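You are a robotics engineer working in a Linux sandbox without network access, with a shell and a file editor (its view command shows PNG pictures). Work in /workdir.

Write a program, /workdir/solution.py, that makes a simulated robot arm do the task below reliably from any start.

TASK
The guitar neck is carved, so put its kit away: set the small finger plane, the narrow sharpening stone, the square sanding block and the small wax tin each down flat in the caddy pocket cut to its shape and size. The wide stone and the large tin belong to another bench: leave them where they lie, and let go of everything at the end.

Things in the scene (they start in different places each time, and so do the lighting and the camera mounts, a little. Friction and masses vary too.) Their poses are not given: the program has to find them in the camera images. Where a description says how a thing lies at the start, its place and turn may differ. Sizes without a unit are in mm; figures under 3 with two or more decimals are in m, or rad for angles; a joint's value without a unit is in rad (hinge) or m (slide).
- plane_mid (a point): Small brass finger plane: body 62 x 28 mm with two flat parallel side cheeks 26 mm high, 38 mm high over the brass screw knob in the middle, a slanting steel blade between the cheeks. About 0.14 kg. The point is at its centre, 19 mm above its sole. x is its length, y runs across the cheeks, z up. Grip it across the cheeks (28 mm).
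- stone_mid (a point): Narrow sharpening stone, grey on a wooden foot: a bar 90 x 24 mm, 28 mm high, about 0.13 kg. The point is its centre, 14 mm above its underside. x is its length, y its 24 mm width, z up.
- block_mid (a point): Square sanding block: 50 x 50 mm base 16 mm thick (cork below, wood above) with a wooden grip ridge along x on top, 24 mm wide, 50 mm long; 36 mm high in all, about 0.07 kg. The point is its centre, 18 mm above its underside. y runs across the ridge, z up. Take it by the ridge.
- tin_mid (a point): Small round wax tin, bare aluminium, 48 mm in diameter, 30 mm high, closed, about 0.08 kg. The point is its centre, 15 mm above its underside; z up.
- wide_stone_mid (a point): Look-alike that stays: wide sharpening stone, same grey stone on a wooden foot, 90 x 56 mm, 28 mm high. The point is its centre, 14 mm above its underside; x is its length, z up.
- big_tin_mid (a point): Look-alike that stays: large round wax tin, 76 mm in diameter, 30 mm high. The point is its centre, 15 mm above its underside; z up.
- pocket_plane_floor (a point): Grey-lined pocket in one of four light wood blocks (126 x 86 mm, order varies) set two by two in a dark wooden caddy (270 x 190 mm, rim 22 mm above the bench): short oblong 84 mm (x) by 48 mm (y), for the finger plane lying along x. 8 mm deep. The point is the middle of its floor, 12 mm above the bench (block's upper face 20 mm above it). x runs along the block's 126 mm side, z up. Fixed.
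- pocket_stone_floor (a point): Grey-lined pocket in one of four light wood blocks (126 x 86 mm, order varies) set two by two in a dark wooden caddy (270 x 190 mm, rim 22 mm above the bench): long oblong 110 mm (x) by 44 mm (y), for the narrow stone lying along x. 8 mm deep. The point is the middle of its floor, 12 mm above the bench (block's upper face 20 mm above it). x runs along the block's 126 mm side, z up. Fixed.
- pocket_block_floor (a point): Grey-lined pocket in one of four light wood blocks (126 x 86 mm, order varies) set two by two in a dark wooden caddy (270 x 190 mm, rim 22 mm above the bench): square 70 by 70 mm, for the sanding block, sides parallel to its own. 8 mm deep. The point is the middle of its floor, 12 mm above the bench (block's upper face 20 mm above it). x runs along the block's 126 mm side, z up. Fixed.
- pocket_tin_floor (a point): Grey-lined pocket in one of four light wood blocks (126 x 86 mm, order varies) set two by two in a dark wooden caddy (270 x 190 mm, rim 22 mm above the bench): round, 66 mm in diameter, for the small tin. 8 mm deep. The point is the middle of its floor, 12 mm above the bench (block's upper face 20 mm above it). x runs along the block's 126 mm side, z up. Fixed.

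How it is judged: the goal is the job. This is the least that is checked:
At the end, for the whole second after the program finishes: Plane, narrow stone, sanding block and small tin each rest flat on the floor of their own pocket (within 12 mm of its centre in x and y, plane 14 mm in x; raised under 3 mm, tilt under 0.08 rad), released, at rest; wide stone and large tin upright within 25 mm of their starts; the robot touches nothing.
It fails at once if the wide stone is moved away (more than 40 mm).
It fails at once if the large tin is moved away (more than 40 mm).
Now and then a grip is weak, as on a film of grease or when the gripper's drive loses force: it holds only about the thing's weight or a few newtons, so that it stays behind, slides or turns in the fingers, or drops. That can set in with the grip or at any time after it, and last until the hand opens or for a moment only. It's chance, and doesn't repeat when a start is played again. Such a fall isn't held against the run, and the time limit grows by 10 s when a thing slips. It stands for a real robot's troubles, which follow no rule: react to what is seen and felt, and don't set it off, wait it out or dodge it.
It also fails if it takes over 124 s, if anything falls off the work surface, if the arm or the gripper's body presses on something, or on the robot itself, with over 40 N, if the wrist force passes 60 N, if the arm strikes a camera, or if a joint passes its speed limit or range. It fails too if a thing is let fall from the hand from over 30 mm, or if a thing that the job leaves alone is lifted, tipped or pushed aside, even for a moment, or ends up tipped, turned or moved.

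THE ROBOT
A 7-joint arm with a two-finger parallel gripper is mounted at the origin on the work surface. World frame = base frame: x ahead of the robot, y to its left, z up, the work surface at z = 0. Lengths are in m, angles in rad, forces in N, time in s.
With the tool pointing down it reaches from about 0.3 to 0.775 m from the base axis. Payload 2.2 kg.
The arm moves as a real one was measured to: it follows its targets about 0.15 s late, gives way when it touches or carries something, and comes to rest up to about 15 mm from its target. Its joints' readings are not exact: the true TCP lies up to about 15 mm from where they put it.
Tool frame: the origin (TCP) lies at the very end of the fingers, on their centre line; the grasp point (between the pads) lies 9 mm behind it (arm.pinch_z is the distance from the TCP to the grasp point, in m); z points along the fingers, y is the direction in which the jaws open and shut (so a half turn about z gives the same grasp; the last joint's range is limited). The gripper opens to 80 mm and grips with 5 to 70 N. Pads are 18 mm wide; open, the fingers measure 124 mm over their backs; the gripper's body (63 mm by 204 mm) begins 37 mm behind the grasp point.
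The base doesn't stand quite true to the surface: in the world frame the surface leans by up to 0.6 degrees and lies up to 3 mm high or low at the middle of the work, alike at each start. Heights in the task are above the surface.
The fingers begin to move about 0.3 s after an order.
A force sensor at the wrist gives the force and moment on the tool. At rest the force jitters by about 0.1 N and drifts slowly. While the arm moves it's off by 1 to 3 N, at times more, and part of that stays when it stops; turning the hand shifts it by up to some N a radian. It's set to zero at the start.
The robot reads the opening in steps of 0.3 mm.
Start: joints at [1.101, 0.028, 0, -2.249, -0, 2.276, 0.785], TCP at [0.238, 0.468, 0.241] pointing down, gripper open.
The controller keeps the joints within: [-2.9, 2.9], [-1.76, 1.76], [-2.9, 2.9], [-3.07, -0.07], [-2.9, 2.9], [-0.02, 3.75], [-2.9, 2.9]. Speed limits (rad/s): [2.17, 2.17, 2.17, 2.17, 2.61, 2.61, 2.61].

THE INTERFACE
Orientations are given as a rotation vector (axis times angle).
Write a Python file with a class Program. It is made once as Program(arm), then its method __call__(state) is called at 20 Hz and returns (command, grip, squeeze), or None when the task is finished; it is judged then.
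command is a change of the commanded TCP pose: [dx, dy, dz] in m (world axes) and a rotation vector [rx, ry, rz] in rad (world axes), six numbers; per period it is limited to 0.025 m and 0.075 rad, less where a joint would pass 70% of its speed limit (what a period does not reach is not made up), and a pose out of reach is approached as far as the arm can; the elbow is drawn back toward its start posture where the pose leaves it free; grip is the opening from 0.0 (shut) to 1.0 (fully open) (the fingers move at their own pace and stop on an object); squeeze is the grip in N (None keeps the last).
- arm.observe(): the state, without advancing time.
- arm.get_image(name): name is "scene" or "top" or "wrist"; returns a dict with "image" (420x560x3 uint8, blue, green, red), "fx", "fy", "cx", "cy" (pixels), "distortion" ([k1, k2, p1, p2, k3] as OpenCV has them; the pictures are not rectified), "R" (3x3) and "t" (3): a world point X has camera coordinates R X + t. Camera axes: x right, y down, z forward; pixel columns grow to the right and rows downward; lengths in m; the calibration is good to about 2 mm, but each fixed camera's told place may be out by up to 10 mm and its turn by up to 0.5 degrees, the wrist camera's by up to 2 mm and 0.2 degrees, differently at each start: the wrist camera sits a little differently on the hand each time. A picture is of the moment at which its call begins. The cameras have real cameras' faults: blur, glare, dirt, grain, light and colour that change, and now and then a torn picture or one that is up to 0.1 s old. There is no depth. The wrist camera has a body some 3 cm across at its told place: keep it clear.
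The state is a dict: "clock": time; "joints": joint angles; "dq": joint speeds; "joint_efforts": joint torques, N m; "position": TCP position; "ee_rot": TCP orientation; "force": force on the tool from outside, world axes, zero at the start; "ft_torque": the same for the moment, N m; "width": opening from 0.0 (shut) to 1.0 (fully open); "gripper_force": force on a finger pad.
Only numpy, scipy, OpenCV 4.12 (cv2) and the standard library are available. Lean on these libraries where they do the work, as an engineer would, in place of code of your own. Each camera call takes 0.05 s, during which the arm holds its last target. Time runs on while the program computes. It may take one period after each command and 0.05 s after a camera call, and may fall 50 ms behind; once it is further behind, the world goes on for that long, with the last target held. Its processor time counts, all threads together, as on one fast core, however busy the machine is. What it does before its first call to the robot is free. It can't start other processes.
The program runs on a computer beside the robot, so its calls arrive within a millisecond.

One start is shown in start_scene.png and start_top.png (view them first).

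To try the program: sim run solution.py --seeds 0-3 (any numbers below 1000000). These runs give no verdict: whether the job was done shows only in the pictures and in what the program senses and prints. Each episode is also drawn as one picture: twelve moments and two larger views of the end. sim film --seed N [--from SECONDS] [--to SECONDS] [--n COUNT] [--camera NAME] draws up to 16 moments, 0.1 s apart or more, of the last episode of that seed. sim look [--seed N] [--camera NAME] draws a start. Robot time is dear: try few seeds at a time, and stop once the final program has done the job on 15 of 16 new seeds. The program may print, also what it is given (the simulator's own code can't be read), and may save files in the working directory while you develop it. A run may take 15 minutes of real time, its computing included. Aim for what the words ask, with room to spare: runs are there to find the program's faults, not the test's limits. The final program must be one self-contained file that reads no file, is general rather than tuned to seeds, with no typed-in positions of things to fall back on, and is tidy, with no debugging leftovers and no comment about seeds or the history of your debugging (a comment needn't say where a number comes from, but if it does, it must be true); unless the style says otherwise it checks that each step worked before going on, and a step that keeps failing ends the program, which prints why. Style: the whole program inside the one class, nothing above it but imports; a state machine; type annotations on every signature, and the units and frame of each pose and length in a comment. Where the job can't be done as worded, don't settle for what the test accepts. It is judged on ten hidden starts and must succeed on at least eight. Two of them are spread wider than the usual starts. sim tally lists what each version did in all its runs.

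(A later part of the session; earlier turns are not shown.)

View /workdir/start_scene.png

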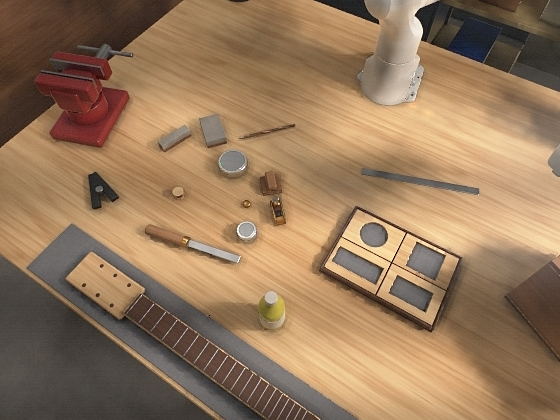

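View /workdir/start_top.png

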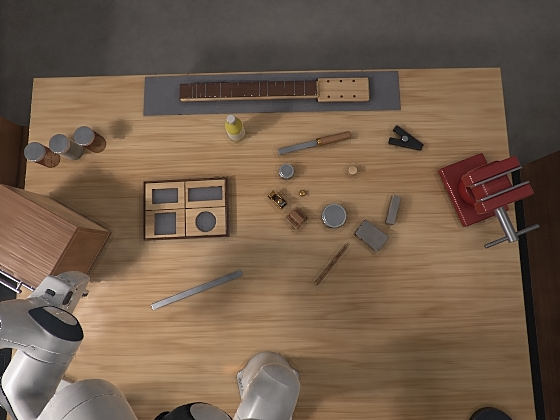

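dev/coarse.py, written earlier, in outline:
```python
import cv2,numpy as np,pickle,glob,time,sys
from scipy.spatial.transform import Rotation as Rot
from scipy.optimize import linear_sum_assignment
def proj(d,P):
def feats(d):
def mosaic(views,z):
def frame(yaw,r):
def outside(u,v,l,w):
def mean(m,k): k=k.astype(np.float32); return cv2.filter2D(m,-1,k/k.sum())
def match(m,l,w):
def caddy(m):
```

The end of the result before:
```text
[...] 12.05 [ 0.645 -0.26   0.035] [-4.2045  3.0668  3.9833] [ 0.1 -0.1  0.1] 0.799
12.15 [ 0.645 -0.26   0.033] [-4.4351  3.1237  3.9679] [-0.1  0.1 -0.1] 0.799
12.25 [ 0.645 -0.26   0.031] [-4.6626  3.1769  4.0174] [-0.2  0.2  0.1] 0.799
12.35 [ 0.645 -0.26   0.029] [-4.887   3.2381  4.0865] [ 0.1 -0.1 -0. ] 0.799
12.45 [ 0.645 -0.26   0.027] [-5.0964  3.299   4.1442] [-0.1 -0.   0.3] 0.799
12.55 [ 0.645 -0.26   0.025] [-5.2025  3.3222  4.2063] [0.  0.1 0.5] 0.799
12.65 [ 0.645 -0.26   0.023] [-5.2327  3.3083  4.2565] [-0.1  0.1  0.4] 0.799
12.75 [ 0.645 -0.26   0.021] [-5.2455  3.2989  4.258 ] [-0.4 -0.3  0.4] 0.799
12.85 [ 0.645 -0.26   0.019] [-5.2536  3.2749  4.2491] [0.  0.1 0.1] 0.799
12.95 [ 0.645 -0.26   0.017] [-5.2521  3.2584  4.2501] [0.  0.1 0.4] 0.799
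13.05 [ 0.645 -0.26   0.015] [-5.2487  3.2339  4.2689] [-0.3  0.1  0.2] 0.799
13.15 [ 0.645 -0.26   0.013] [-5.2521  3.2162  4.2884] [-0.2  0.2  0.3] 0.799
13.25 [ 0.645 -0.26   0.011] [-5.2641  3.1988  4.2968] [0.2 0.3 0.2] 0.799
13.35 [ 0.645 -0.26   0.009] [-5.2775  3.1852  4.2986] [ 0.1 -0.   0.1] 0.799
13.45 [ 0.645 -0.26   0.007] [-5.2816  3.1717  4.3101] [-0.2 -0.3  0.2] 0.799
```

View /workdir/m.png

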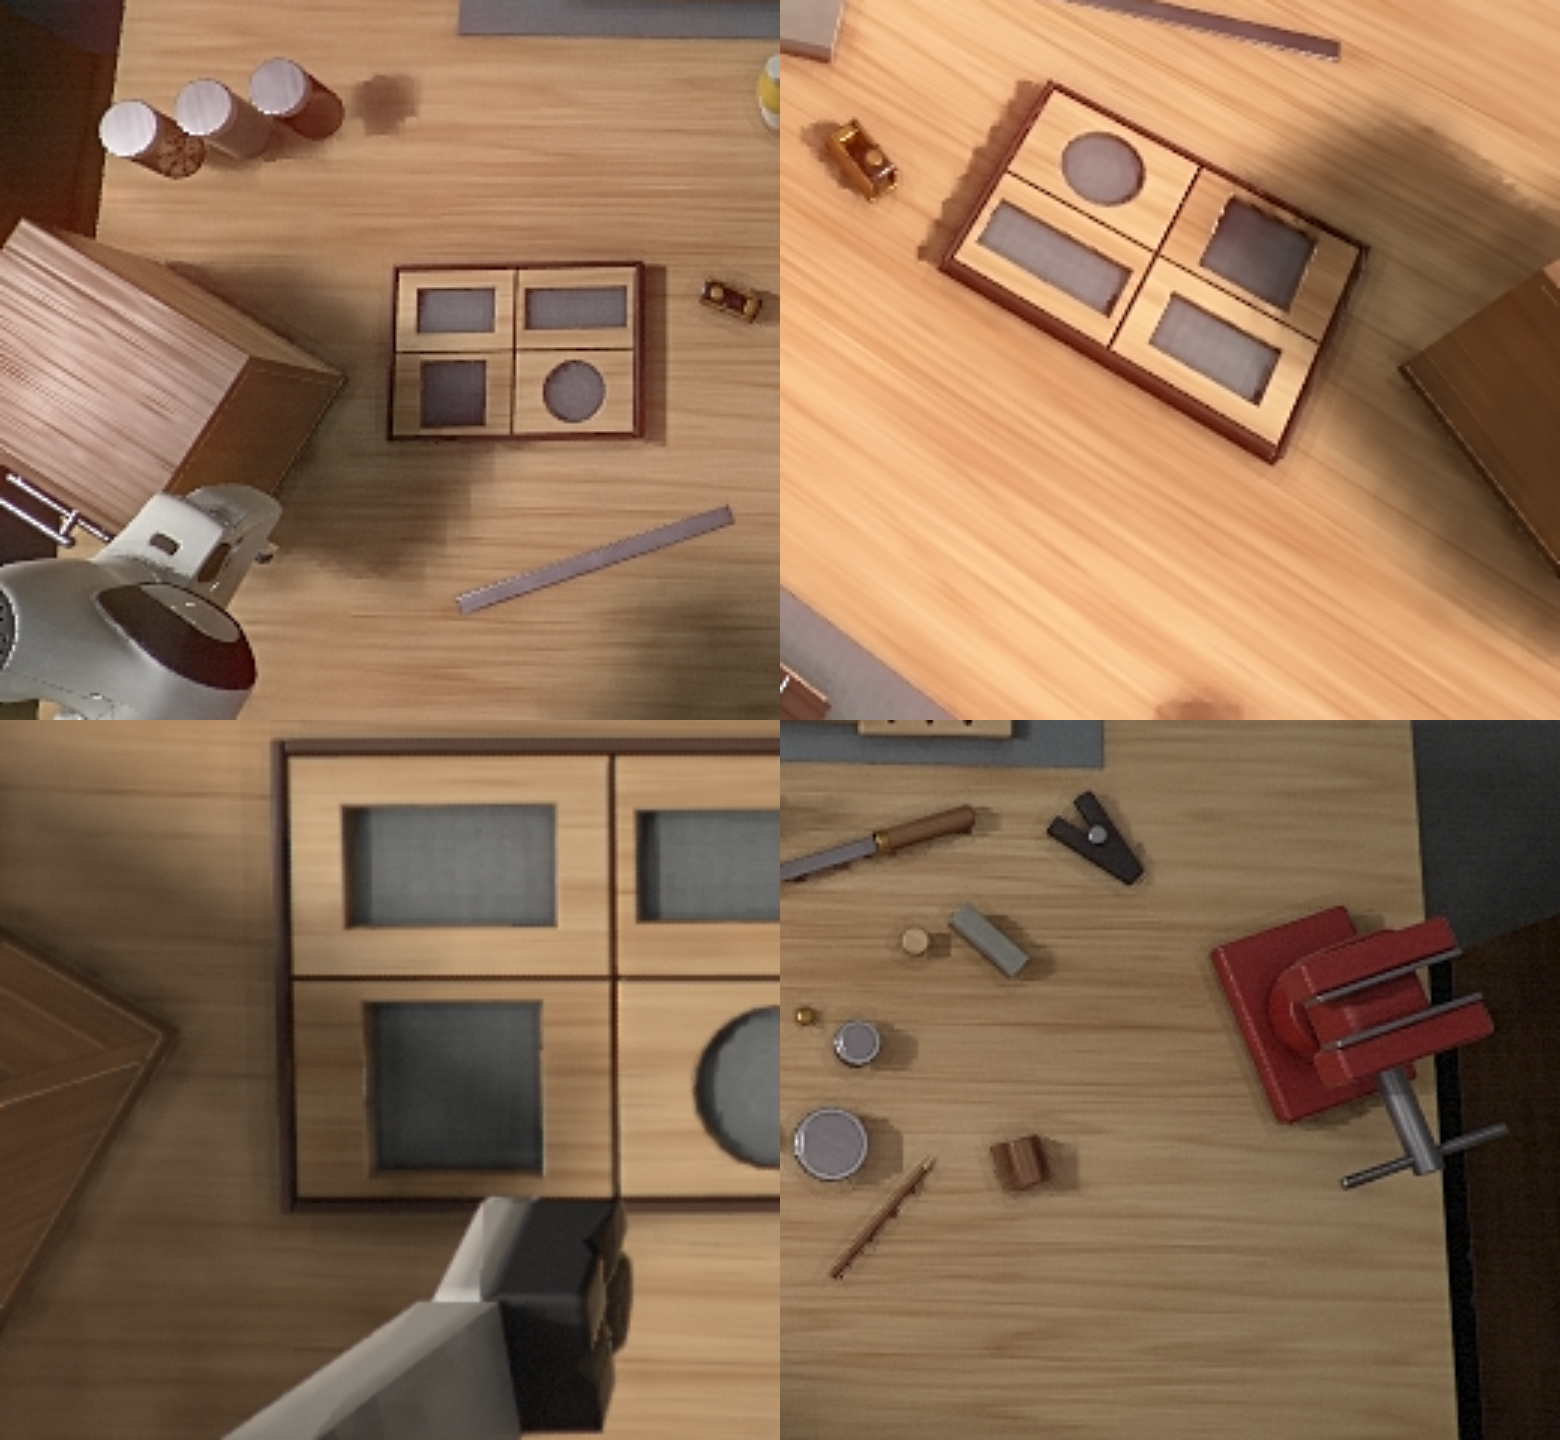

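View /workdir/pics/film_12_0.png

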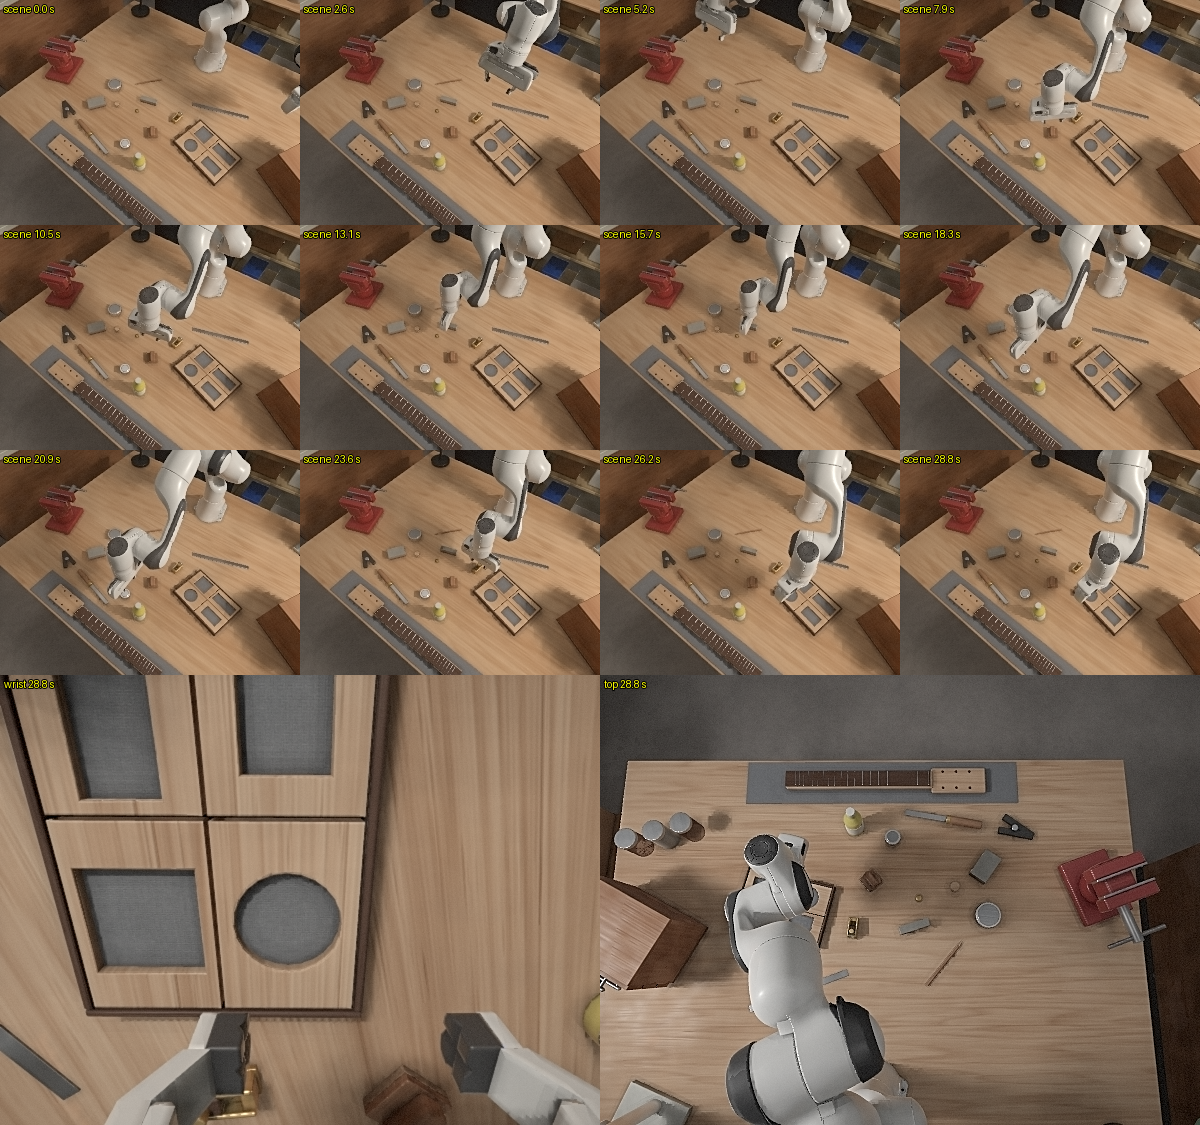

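```bash
cd /workdir; cat > dev/z3.py <<'E'
import sys; sys.path.insert(0,'dev')
from coarse import *
rows=[]
for k,z0 in ((1,.0068),(2,.005),(0,.004)):
  sh,log=pickle.load(open(f'data/hover_{k}.pkl','rb')); row=[]
  for i in (7,12,14):
    d=sh[i]; st=d['st']; R=Rot.from_rotvec(st['ee_rot']).as_matrix(); yaw=np.arctan2(R[1,0],R[0,0])
    a,b=np.meshgrid(-np.arange(-275,275)*.0002,-np.arange(-275,275)*.0002,indexing='ij')
    x=st['position'][0]+a*np.cos(yaw)-b*np.sin(yaw); y=st['position'][1]+a*np.sin(yaw)+b*np.cos(yaw)
    im=cv2.remap(d['image'],proj(d,np.stack([x,y,a*0+z0+{7:.016,12:.03,14:.026}[i]],-1)).astype(np.float32),None,cv2.INTER_CUBIC)
    im[25::50,25::50]=(255,0,0);im[26::50,25::50]=(255,0,0);im[25::50,26::50]=(255,0,0)
    row.append(im)
  rows.append(np.hstack(row))
cv2.imwrite('m.png',np.vstack(rows))
E
python3 dev/z3.py
```

View /workdir/m.png

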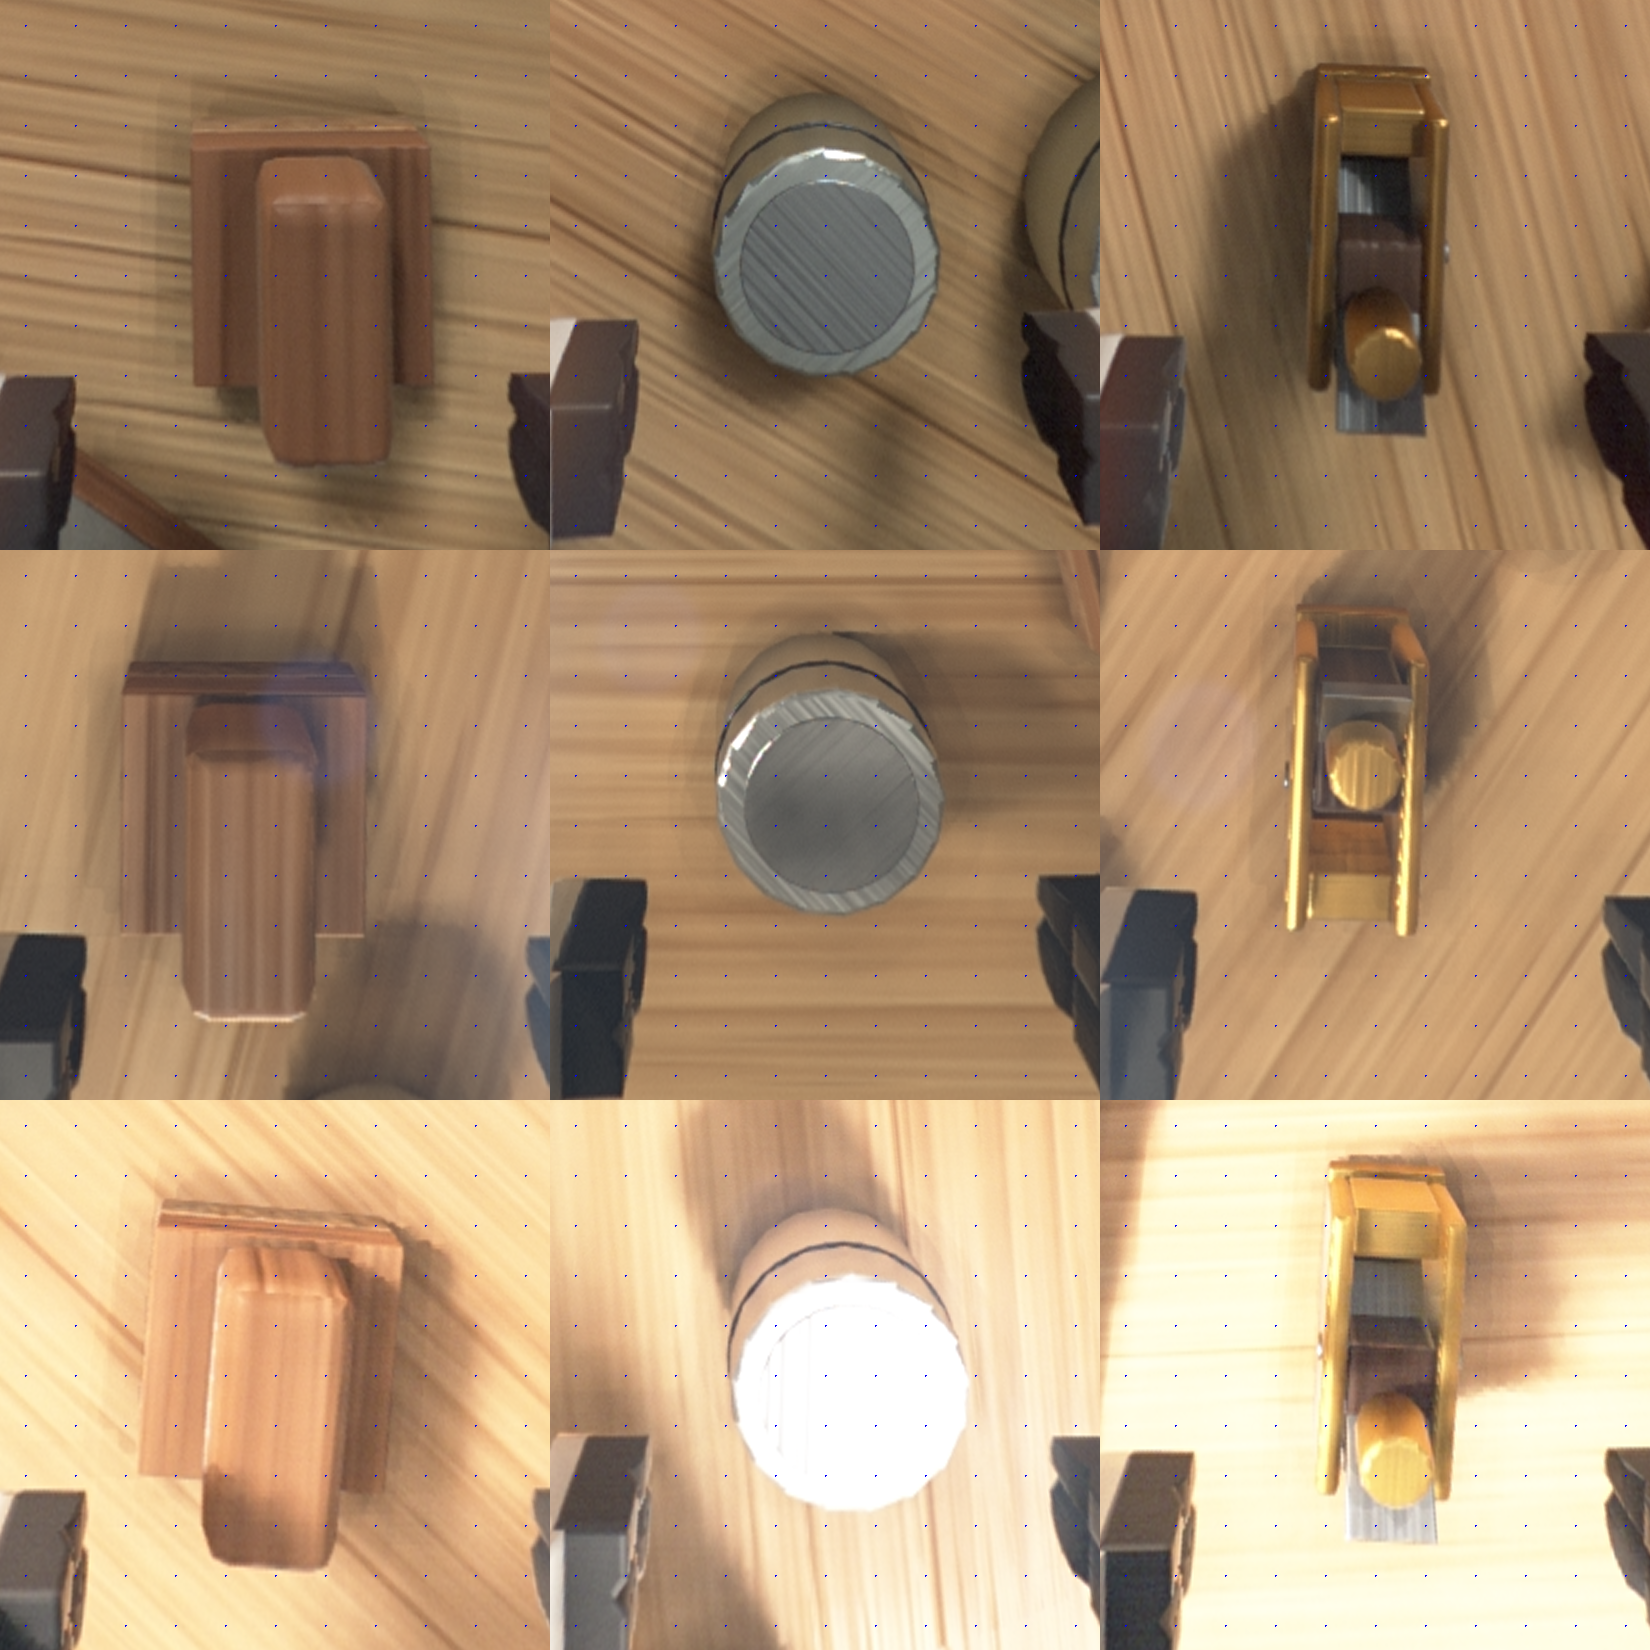

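```bash
cd /workdir; cat > dev/head.py <<'E'
import itertools
from collections import deque
from typing import Any, Callable, Generator, NamedTuple, Optional, Sequence

import cv2
import numpy as np
from scipy.optimize import linear_sum_assignment, minimize
from scipy.spatial.transform import Rotation


class Program:
    """Puts the finger plane, narrow stone, sanding block and small tin into their caddy pockets.

    Units are m, rad, N and s throughout. "World" is the base frame as the arm's joint readings
    give it. The wrist camera's told pose rests on the same readings, so their error cancels in
    whatever is measured with the hand close by.

    A thing's pose is [x, y, z, yaw, pitch]: the middle of its underside in the world, its turn
    about world z and its turn about its own y. A hand pose is the same five for the TCP, with
    the fingers pointing straight down at pitch 0 and the wrist camera on the side of its +x.
    """

    Command = tuple[np.ndarray, float, float]
    Motion = Generator[Command, None, Any]
    State = Generator[Command, None, str]

    class Prism(NamedTuple):
        """An upright prism in a thing's own frame (m). Width 0 means round, of diameter length."""
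        length: float
        width: float
        bottom: float
        top: float
        x: float = 0.0
        y: float = 0.0
        hollow: bool = False

    class Kind(NamedTuple):
        """What is known of a thing beforehand (m, its own frame)."""
        size: tuple[float, float, float]    # length, width (0 if round), height
        prisms: tuple                       # its visible shape
        colour: str                         # "grey", "brown" or "brass"
        period: float                       # turn after which it looks the same (rad), 0 if round
        pocket: tuple[float, float] = (0.0, 0.0)    # length and width (0 if round)
        grip_width: float = 0.0
        grip_height: float = 0.0            # of the TCP above the underside

    class Model(NamedTuple):
        """Samples of the level edges of some prisms (m, the thing's own frame)."""
        prisms: tuple
        points: np.ndarray
        tangents: np.ndarray

    class View(NamedTuple):
        """An undistorted picture, prepared for searching."""
        projection: np.ndarray  # 3 x 4, world (m) to pixels
        eye: np.ndarray         # camera centre, world (m)
        clear: np.ndarray       # 1 where the fingers don't hide the scene
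        tint: np.ndarray        # against the bench: [grey, red, yellow, bright], log ratios
        edges: tuple            # edge strength times (cos, sin) of twice its angle: sharp, blurred

    class Fit(NamedTuple):
        pose: np.ndarray
        score: float            # 0 for no likeness, 1 for strong edges all along the model

    KINDS = {
        "stone": Kind((0.090, 0.024, 0.028),
                      (Prism(0.090, 0.024, 0.0, 0.011), Prism(0.0895, 0.0235, 0.011, 0.028)),
                      "grey", np.pi, (0.110, 0.044), 0.024, 0.014),
        "plane": Kind((0.062, 0.028, 0.038),
                      (Prism(0.062, 0.027, 0.0, 0.003), Prism(0.056, 0.004, 0.003, 0.025, y=0.0115),
                       Prism(0.056, 0.004, 0.003, 0.025, y=-0.0115),
                       Prism(0.010, 0.019, 0.003, 0.021, x=0.023),
                       Prism(0.014, 0.0, 0.031, 0.038, x=-0.013)),
                      "brass", 2 * np.pi, (0.084, 0.048), 0.028, 0.013),
        "block": Kind((0.050, 0.050, 0.036),
                      (Prism(0.0485, 0.0485, 0.0, 0.016), Prism(0.044, 0.023, 0.016, 0.035)),
                      "brown", np.pi, (0.070, 0.070), 0.024, 0.021),
        "tin": Kind((0.048, 0.0, 0.030),
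                    (Prism(0.048, 0.0, 0.0, 0.017), Prism(0.046, 0.0, 0.017, 0.029),
                     Prism(0.035, 0.0, 0.029, 0.030)),
                    "grey", 0.0, (0.066, 0.0), 0.048, 0.014),
        "wide stone": Kind((0.090, 0.056, 0.028),
                           (Prism(0.090, 0.056, 0.0, 0.011), Prism(0.0895, 0.0555, 0.011, 0.028)),
                           "grey", np.pi),
        "large tin": Kind((0.076, 0.0, 0.030),
                          (Prism(0.076, 0.0, 0.0, 0.017), Prism(0.074, 0.0, 0.017, 0.029)),
                          "grey", 0.0),
    }
    KIT = ("stone", "plane", "block", "tin")

    # The caddy, in its own frame (m)
    CADDY_SIZE = (0.270, 0.190)
    INSERT_SIZE = (0.126, 0.086)
    INSERT_OFFSET = (0.064, 0.044)
    POCKET_FLOOR, INSERT_TOP, RIM_TOP = 0.012, 0.020, 0.022

    # The map of the bench in front of the arm (m, world)
    MAP_CELL = 0.0025
    MAP_X, MAP_Y = np.meshgrid(np.arange(0.27, 0.83, MAP_CELL), np.arange(-0.55, 0.50, MAP_CELL),
                               indexing="ij")

#INIT
    # ------------------------------------------------------------------ geometry

    @staticmethod
    def turn(pose: np.ndarray) -> np.ndarray:
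        """The rotation matrix of a pose, own frame to world."""
        cy, sy, cp, sp = np.cos(pose[3]), np.sin(pose[3]), np.cos(pose[4]), np.sin(pose[4])
        return np.array([[cy * cp, -sy, cy * sp], [sy * cp, cy, sy * sp], [-sp, 0.0, cp]])

    @staticmethod
    def local(pose: Sequence[float], x: Any, y: Any) -> tuple[Any, Any]:
        """World x and y (m) in the level frame of a pose."""
        c, s = np.cos(pose[3]), np.sin(pose[3])
        return (x - pose[0]) * c + (y - pose[1]) * s, (y - pose[1]) * c - (x - pose[0]) * s

    @staticmethod
    def outside(x: Any, y: Any, length: float, width: float) -> Any:
        """How far (m) points lie outside a centred oblong, or circle if width is 0."""
        if width == 0:
            return np.hypot(x, y) - length / 2
        return np.maximum(np.abs(x) - length / 2, np.abs(y) - width / 2)

    @staticmethod
    def wrap(angle: float, period: float) -> float:
        """The smallest angle (rad) that differs from this one by whole periods."""
        return (angle + period / 2) % period - period / 2 if period else 0.0

    @staticmethod
    def project(view: View, points: np.ndarray) -> np.ndarray:
        """World points (m) to pixels."""
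        rays = points @ view.projection[:, :3].T + view.projection[:, 3]
        return (rays[..., :2] / np.maximum(rays[..., 2:], 0.01)).astype(np.float32)

    def build_model(self, prisms: Sequence[Prism], spacing: float) -> Model:
        """Samples the upper and lower outline of each prism every `spacing` m."""
        rows = []
        for p in prisms:
            if p.width == 0:
                angles = np.linspace(0, 2 * np.pi, round(np.pi * p.length / spacing), endpoint=False)
                ring = [(p.length / 2 * c, p.length / 2 * s, -s, c)
                        for c, s in zip(np.cos(angles), np.sin(angles))]
            else:
                along, across = ((np.arange(n) - (n - 1) / 2) * spacing
                                 for n in (int(p.length / spacing), int(p.width / spacing)))
                ring = [(x, side * p.width / 2, 1, 0) for x in along for side in (1, -1)]
                ring += [(side * p.length / 2, y, 0, 1) for y in across for side in (1, -1)]
            rows += [(p.x + x, p.y + y, z, tx, ty, 0) for x, y, tx, ty in ring for z in (p.bottom, p.top)]
        table = np.array(rows)
        return self.Model(tuple(prisms), table[:, :3], table[:, 3:])

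    def visible(self, model: Model, pose: np.ndarray, view: View) -> np.ndarray:
        """Which of the model's edge samples the thing doesn't hide from the camera."""
        rays = self.turn(pose).T @ (view.eye - pose[:3]) - model.points
        rays /= np.linalg.norm(rays, axis=1, keepdims=True)
        steps = np.array([0.003, 0.006, 0.010, 0.016, 0.024])[:, None, None]
        x, y, z = np.moveaxis(model.points + steps * rays, -1, 0)
        solid = np.zeros(x.shape, bool)
        for p in model.prisms:
            inside = (self.outside(x - p.x, y - p.y, p.length, p.width) < 0) & (z > p.bottom) & (z < p.top)
            solid = solid & ~inside if p.hollow else solid | inside
        return ~solid.any(axis=0)

    # ------------------------------------------------------------------ pictures

    def prepare(self, shot: dict, hand: Optional[dict]) -> View:
        """Makes a view of a camera's picture; `hand` is the arm's state for the wrist camera's."""
        lens = np.array([[shot["fx"], 0, shot["cx"]], [0, shot["fy"], shot["cy"]], [0, 0, 1]])
        rotation, shift = np.asarray(shot["R"]), np.asarray(shot["t"])
        picture = cv2.undistort(shot["image"], lens, np.asarray(shot["distortion"]))
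        size = picture.shape[1::-1]
        clear = np.zeros(picture.shape[:2], np.float32)
        clear[3:-3, 3:-3] = 1
        view = self.View(lens @ np.c_[rotation, shift], -rotation.T @ shift, clear, clear, ())
        if hand is not None:
            gap = hand["width"] * self.MAX_OPENING / 2
            for side in (1, -1):
                finger = [(x, side * (gap + y), z) for x in (-0.012, 0.012)
                          for y, z in self.FINGER_OUTLINE]
                corners = Rotation.from_rotvec(hand["ee_rot"]).apply(finger) + hand["position"]
                cv2.fillConvexPoly(clear, cv2.convexHull(self.project(view, corners).astype(np.int32)), 0)

        logs = np.log(cv2.GaussianBlur(picture.astype(np.float32), (0, 0), 0.8) + 10)
        tint = cv2.transform(logs, np.array([[1, 0, -1], [0, -1, 1], [-0.4, 1, -0.6], [0, 1, 0]]))
        small = cv2.resize(tint, None, fx=0.25, fy=0.25, interpolation=cv2.INTER_AREA)
        middle, gain = np.median(small, axis=(0, 1)), np.float32([200, 400, 600, 80])
        bench = cv2.medianBlur(np.clip((small - middle) * gain + 128.5, 0, 255).astype(np.uint8), 45)
        tint -= cv2.resize((bench.astype(np.float32) - 128) / gain + middle, size)

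        # Colour gradients are measured against those of the wood grain, which most of the picture shows.
        gx, gy = cv2.Sobel(logs, -1, 1, 0), cv2.Sobel(logs, -1, 0, 1)
        grain = np.concatenate([gx[::4, ::4], gy[::4, ::4]]).reshape(-1, 3)
        strength = np.linalg.norm(grain, axis=1)
        spread = np.cov(grain[strength < np.percentile(strength, 85)].T)
        whiten = np.linalg.inv(np.linalg.cholesky(spread + 0.05 * np.trace(spread) * np.eye(3)))
        gx, gy = cv2.transform(gx, whiten), cv2.transform(gy, whiten)
        xx, yy, xy = (cv2.transform(g, np.ones((1, 3))) for g in (gx * gx, gy * gy, gx * gy))
        weight = clear / (xx + yy + self.EDGE_LEVEL * np.sqrt(xx + yy) + self.EDGE_LEVEL ** 2 / 4)
        edges = cv2.merge([(xx - yy) * weight, 2 * xy * weight])
        return view._replace(tint=tint, edges=(edges, cv2.GaussianBlur(edges, (0, 0), 1.5)))

    def likeness(self, view: View, blurred: bool, points: np.ndarray, tangents: np.ndarray,
                 shifts: np.ndarray) -> np.ndarray:
        """Mean edge strength along model edges (m, world), for each shift of them (m, world)."""
        matrix = view.projection[:, :3].T
        rays, slopes = points @ matrix + view.projection[:, 3], tangents @ matrix
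        dx, dy = (slopes[:, :2] - rays[:, :2] / rays[:, 2:] * slopes[:, 2:]).T
        wanted = np.c_[dy * dy - dx * dx, -2 * dx * dy] / (dx * dx + dy * dy + 1e-9)[:, None]
        rays, moves = rays.astype(np.float32), (shifts @ matrix).astype(np.float32)
        u, v, depth = (moves[:, i, None] + rays[:, i] for i in range(3))
        found = cv2.remap(view.edges[blurred], u / depth, v / depth, cv2.INTER_LINEAR)
        return found.reshape(len(shifts), -1) @ wanted.astype(np.float32).ravel() / len(points)

    def edges_in_view(self, model: Model, pose: np.ndarray, view: View) -> np.ndarray:
        """Which edge samples are hidden by neither the thing, the fingers nor the picture's border."""
        pixels = self.project(view, model.points @ self.turn(pose).T + pose[:3])
        return self.visible(model, pose, view) & (cv2.remap(view.clear, pixels[None], None, 0)[0] > 0)

    def search(self, model: Model, views: Sequence[View], guess: np.ndarray, reach: float,
               step: float, turns: Sequence[float]) -> Fit:
        """The best pose on a grid: level shifts up to `reach` (m) and the given turns (rad)."""
        line = np.arange(-round(reach / step), round(reach / step) + 1) * step
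        shifts = np.array([(x, y, 0.0) for x in line for y in line])
        best = self.Fit(guess, -1.0)
        for turn in turns:
            pose = guess + [0, 0, 0, turn, 0]
            rotation = self.turn(pose).T
            scores = np.zeros(len(shifts))
            for view in views:
                seen = self.visible(model, pose, view)
                scores += self.likeness(view, True, model.points[seen] @ rotation + pose[:3],
                                        model.tangents[seen] @ rotation, shifts) / len(views)
            if scores.max() > best.score:
                best = self.Fit(pose + np.r_[shifts[scores.argmax()], 0, 0], float(scores.max()))
        return best

    def refine(self, model: Model, views: Sequence[View], guess: np.ndarray, height_doubt: float,
               pitch_free: bool = False) -> Fit:
        """Settles a pose on the pictures' edges; its height is in doubt by `height_doubt` (m)."""
        masks = [self.edges_in_view(model, guess, view) for view in views]
        total = sum(mask.sum() for mask in masks)
        if total < 20:
            return self.Fit(guess, 0.0)
        parts = [(view, model.points[mask], model.tangents[mask])
                 for view, mask in zip(views, masks) if mask.any()]
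        sight = views[-1].eye - guess[:3]
        axes = np.diag([0.0015, 0.0015, 0.0, 0.0015 / np.abs(model.points[:, 0]).max(), 0.05])
        axes[2, :3] = sight / sight[2] * height_doubt / 2
        axes = axes[:5 if pitch_free else 4]

        def cost(step: np.ndarray, blurred: bool) -> float:
            pose = guess + step @ axes
            rotation = self.turn(pose).T
            score = sum(self.likeness(view, blurred, points @ rotation + pose[:3], tangents @ rotation,
                                      np.zeros((1, 3)))[0] * len(points) for view, points, tangents in parts)
            return 0.001 * step[2] ** 2 + 0.0005 * np.sum(step[4:] ** 2) - score / total

        step = np.zeros(len(axes))
        for blurred, size in ((True, 1.0), (False, 0.4)):
            simplex = step + size * np.vstack([np.zeros(len(axes)), np.eye(len(axes))])
            result = minimize(cost, step, args=(blurred,), method="Nelder-Mead",
                              options={"initial_simplex": simplex, "xatol": 0.08, "fatol": 1e-3, "maxfev": 120})
            step = result.x
        return self.Fit(guess + step @ axes, -float(result.fun))

E
cat > dev/t1.py <<'E'
import sys,pickle,time
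exec(open('dev/head.py').read())
Program.MAX_OPENING=.08; Program.EDGE_LEVEL=float(sys.argv[1]); Program.FINGER_OUTLINE=((-0.003,0.002),(0.017,0.002),(-0.003,-0.02),(0.03,-0.045),(0.0,-0.045))
np.set_printoptions(precision=4,suppress=True,linewidth=200)
p=Program(); rows=[]
def draw(sh,v,m,pose,S=400,r=110):
    K=np.array([[sh['fx'],0,sh['cx']],[0,sh['fy'],sh['cy']],[0,0,1]]); im=cv2.undistort(sh['image'],K,sh['distortion'])
    im=(im*(0.6+0.4*v.clear[...,None])).astype(np.uint8)
    c=p.project(v,pose[:3]+[0,0,.02]); s=S/2/r; A=np.array([[s,0,S/2-s*c[0]],[0,s,S/2-s*c[1]]]); im=cv2.warpAffine(im,A,(S,S),flags=cv2.INTER_CUBIC)
    for u in p.project(v,(m.points@p.turn(pose).T+pose[:3])[p.edges_in_view(m,pose,v)]): cv2.circle(im,tuple(np.round(A@[*u,1]).astype(int)),1,(255,0,0),-1)
    return im
if __name__=='__main__':
 for k in range(3):
  sh,log=pickle.load(open(f'data/hover_{k}.pkl','rb')); row=[]
  for name,i in (('block',6),('stone',8),('tin',11),('plane',13)):
    t=time.process_time(); vs=[p.prepare(d,d['st']) for d in sh[i:i+2]]; t1=time.process_time()-t
    m=p.build_model(p.KINDS[name].prisms,0.003); st=sh[i+1]['st']; R=Rotation.from_rotvec(st['ee_rot']).as_matrix()
    g=np.r_[st['position'][:2],0.0,np.arctan2(R[1,0],R[0,0]),0]; tr=np.arange(-3,4)*.06
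    if name=='plane': tr=np.r_[tr,tr+np.pi]
    out=[]
    for V in (vs[:1],vs[1:],vs):
      t=time.process_time(); f=p.search(m,V,g,0.014,0.002,tr); f2=p.refine(m,V,f.pose,0.01); out.append(f'{(f2.pose-g)[:4]*[1000,1000,1000,57.3]} {f2.score:.2f}')
    print(k,name,*out,round(t1,2),round(time.process_time()-t,2))
    row.append(draw(sh[i+1],vs[1],m,f2.pose))
  rows.append(np.hstack(row))
 e=np.linalg.norm(vs[1].edges[0],axis=2); rows.append(np.pad(cv2.cvtColor((e*255).astype(np.uint8),8),((0,0),(0,1040),(0,0))))
 cv2.imwrite('m.png',np.vstack(rows))
E
sed -i 's/precision=4/precision=1/' dev/t1.py; export OMP_NUM_THREADS=1 OPENBLAS_NUM_THREADS=1; python3 dev/t1.py 4;python3 dev/t1.py 8
```

View /workdir/m.png

```text
0 block [-2.9 -1.5 -3.1 -5.1] 0.40 [ 2.5  4.2  6.9 -4.5] 0.48 [-1.3  1.   1.2 -4.7] 0.41 0.14 0.02
0 stone [ 3.1 -0.9  1.5  1.3] 0.76 [3.4 0.1 1.4 1.8] 0.78 [ 3.1 -0.4  1.5  1.5] 0.75 0.08 0.02
0 tin [-3.9  1.   7.3  3.6] 0.39 [-3.3 -1.   1.3  4.8] 0.35 [-3.1 -2.4  3.7  6.5] 0.32 0.06 0.02
0 plane [ 0.  -5.8 -2.9 -2.8] 0.54 [-0.  -4.6 -1.2 -3.2] 0.57 [-0.  -5.1 -1.6 -3.5] 0.53 0.06 0.03
1 block [ 0.  -7.8  5.   0.5] 0.50 [ 0.4 -7.7  3.   1.1] 0.52 [-0.2 -7.9  2.5  0.9] 0.49 0.11 0.03
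1 stone [-1.6 -2.5  2.9  1. ] 0.75 [-0.8 -1.   3.7  1.1] 0.80 [-0.9 -1.3  3.5  1.1] 0.74 0.09 0.04
1 tin [ 0.9 -1.3  8.3 -0.2] 0.56 [ 1.6  0.6  7.4 -8.9] 0.53 [ 0.3 -1.1  5.3  9.2] 0.48 0.1 0.04
1 plane [ 1.2 -1.7 -0.7 -3. ] 0.57 [ 1.6 -0.1  0.8 -1.6] 0.57 [ 1.5 -2.1 -1.4 -2.5] 0.56 0.09 0.06
2 block [ 5.9 -1.4  5.6 -0.4] 0.53 [ 6.4  0.2  3.3 -0.1] 0.54 [ 6.3 -1.1  5.6 -0.7] 0.50 0.09 0.04
2 stone [ 1.1  3.   1.8 -4.5] 0.73 [ 1.7  4.5  1.9 -4.1] 0.74 [ 1.3  4.3  1.5 -4.4] 0.69 0.09 0.05
2 tin [  3.5  -2.6   7.6 -11.9] 0.60 [ 3.2 -1.5  4.8 -2.8] 0.64 [ 2.7 -1.7  4.4 -2.9] 0.58 0.09 0.04
2 plane [  4.2  -2.6   5.5 177.5] 0.67 [  4.9  -1.5   3.9 178.3] 0.65 [  4.3  -1.3   3.3 177.5] 0.60 0.09 0.06
0 block [-4.1 -1.1 -5.2 -4.6] 0.29 [ 2.5  4.3  7.1 -4.5] 0.35 [ 1.4  3.5  5.  -4.8] 0.30 0.11 0.03
0 stone [ 1.7  2.7 -3.1  1. ] 0.57 [ 3.4 -0.1  1.6  1.8] 0.64 [ 3.1 -0.4  1.5  1.5] 0.61 0.1 0.04
0 tin [-4.1  1.2  7.1  0.5] 0.29 [-3.3 -1.1  1.4  5.4] 0.27 [-3.2 -2.4  3.5  6.5] 0.24 0.09 0.03
0 plane [ -6.5  -9.1 -24.1  -3.3] 0.44 [ 0.  -4.7 -1.3 -3.5] 0.47 [ 0.1 -8.5 -0.3 -4. ] 0.36 0.09 0.05
1 block [ 0.2 -7.8  5.2  0.4] 0.34 [ 0.4 -7.7  3.   0.9] 0.37 [-0.1 -7.9  2.6  0.8] 0.33 0.1 0.03
1 stone [-1.4 -2.3  3.3  1. ] 0.61 [-0.7 -0.8  4.   1.1] 0.67 [-0.8 -1.2  3.6  1.2] 0.60 0.08 0.04
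1 tin [ 1.1 -1.2  8.5  4.7] 0.41 [  1.4   0.5   7.  -10.9] 0.38 [ 0.  -1.5  4.6  2.8] 0.36 0.08 0.02
1 plane [ 1.2 -1.7 -0.7 -2.8] 0.44 [ 1.7 -0.1  0.8 -1.7] 0.44 [ 1.4 -2.  -1.3 -2.3] 0.43 0.06 0.03
2 block [ 5.9 -1.3  5.5 -0.4] 0.38 [ 6.3  0.1  3.5 -0.2] 0.39 [ 6.3 -1.2  5.8 -0.6] 0.35 0.06 0.02
2 stone [ 1.1  3.1  1.6 -4.5] 0.59 [ 1.7  4.5  2.1 -4.2] 0.59 [ 1.3  4.1  1.8 -4.5] 0.54 0.06 0.02
2 tin [  3.5  -2.6   7.5 -11.6] 0.48 [ 2.9 -1.6  4.4 -2.9] 0.52 [ 2.7 -1.7  4.2 -2.9] 0.46 0.06 0.02
2 plane [  2.7  -0.5   0.8 177.4] 0.56 [  4.4  -0.9   3.  178.1] 0.53 [  3.9  -0.9   2.6 177.4] 0.49 0.06 0.03
```

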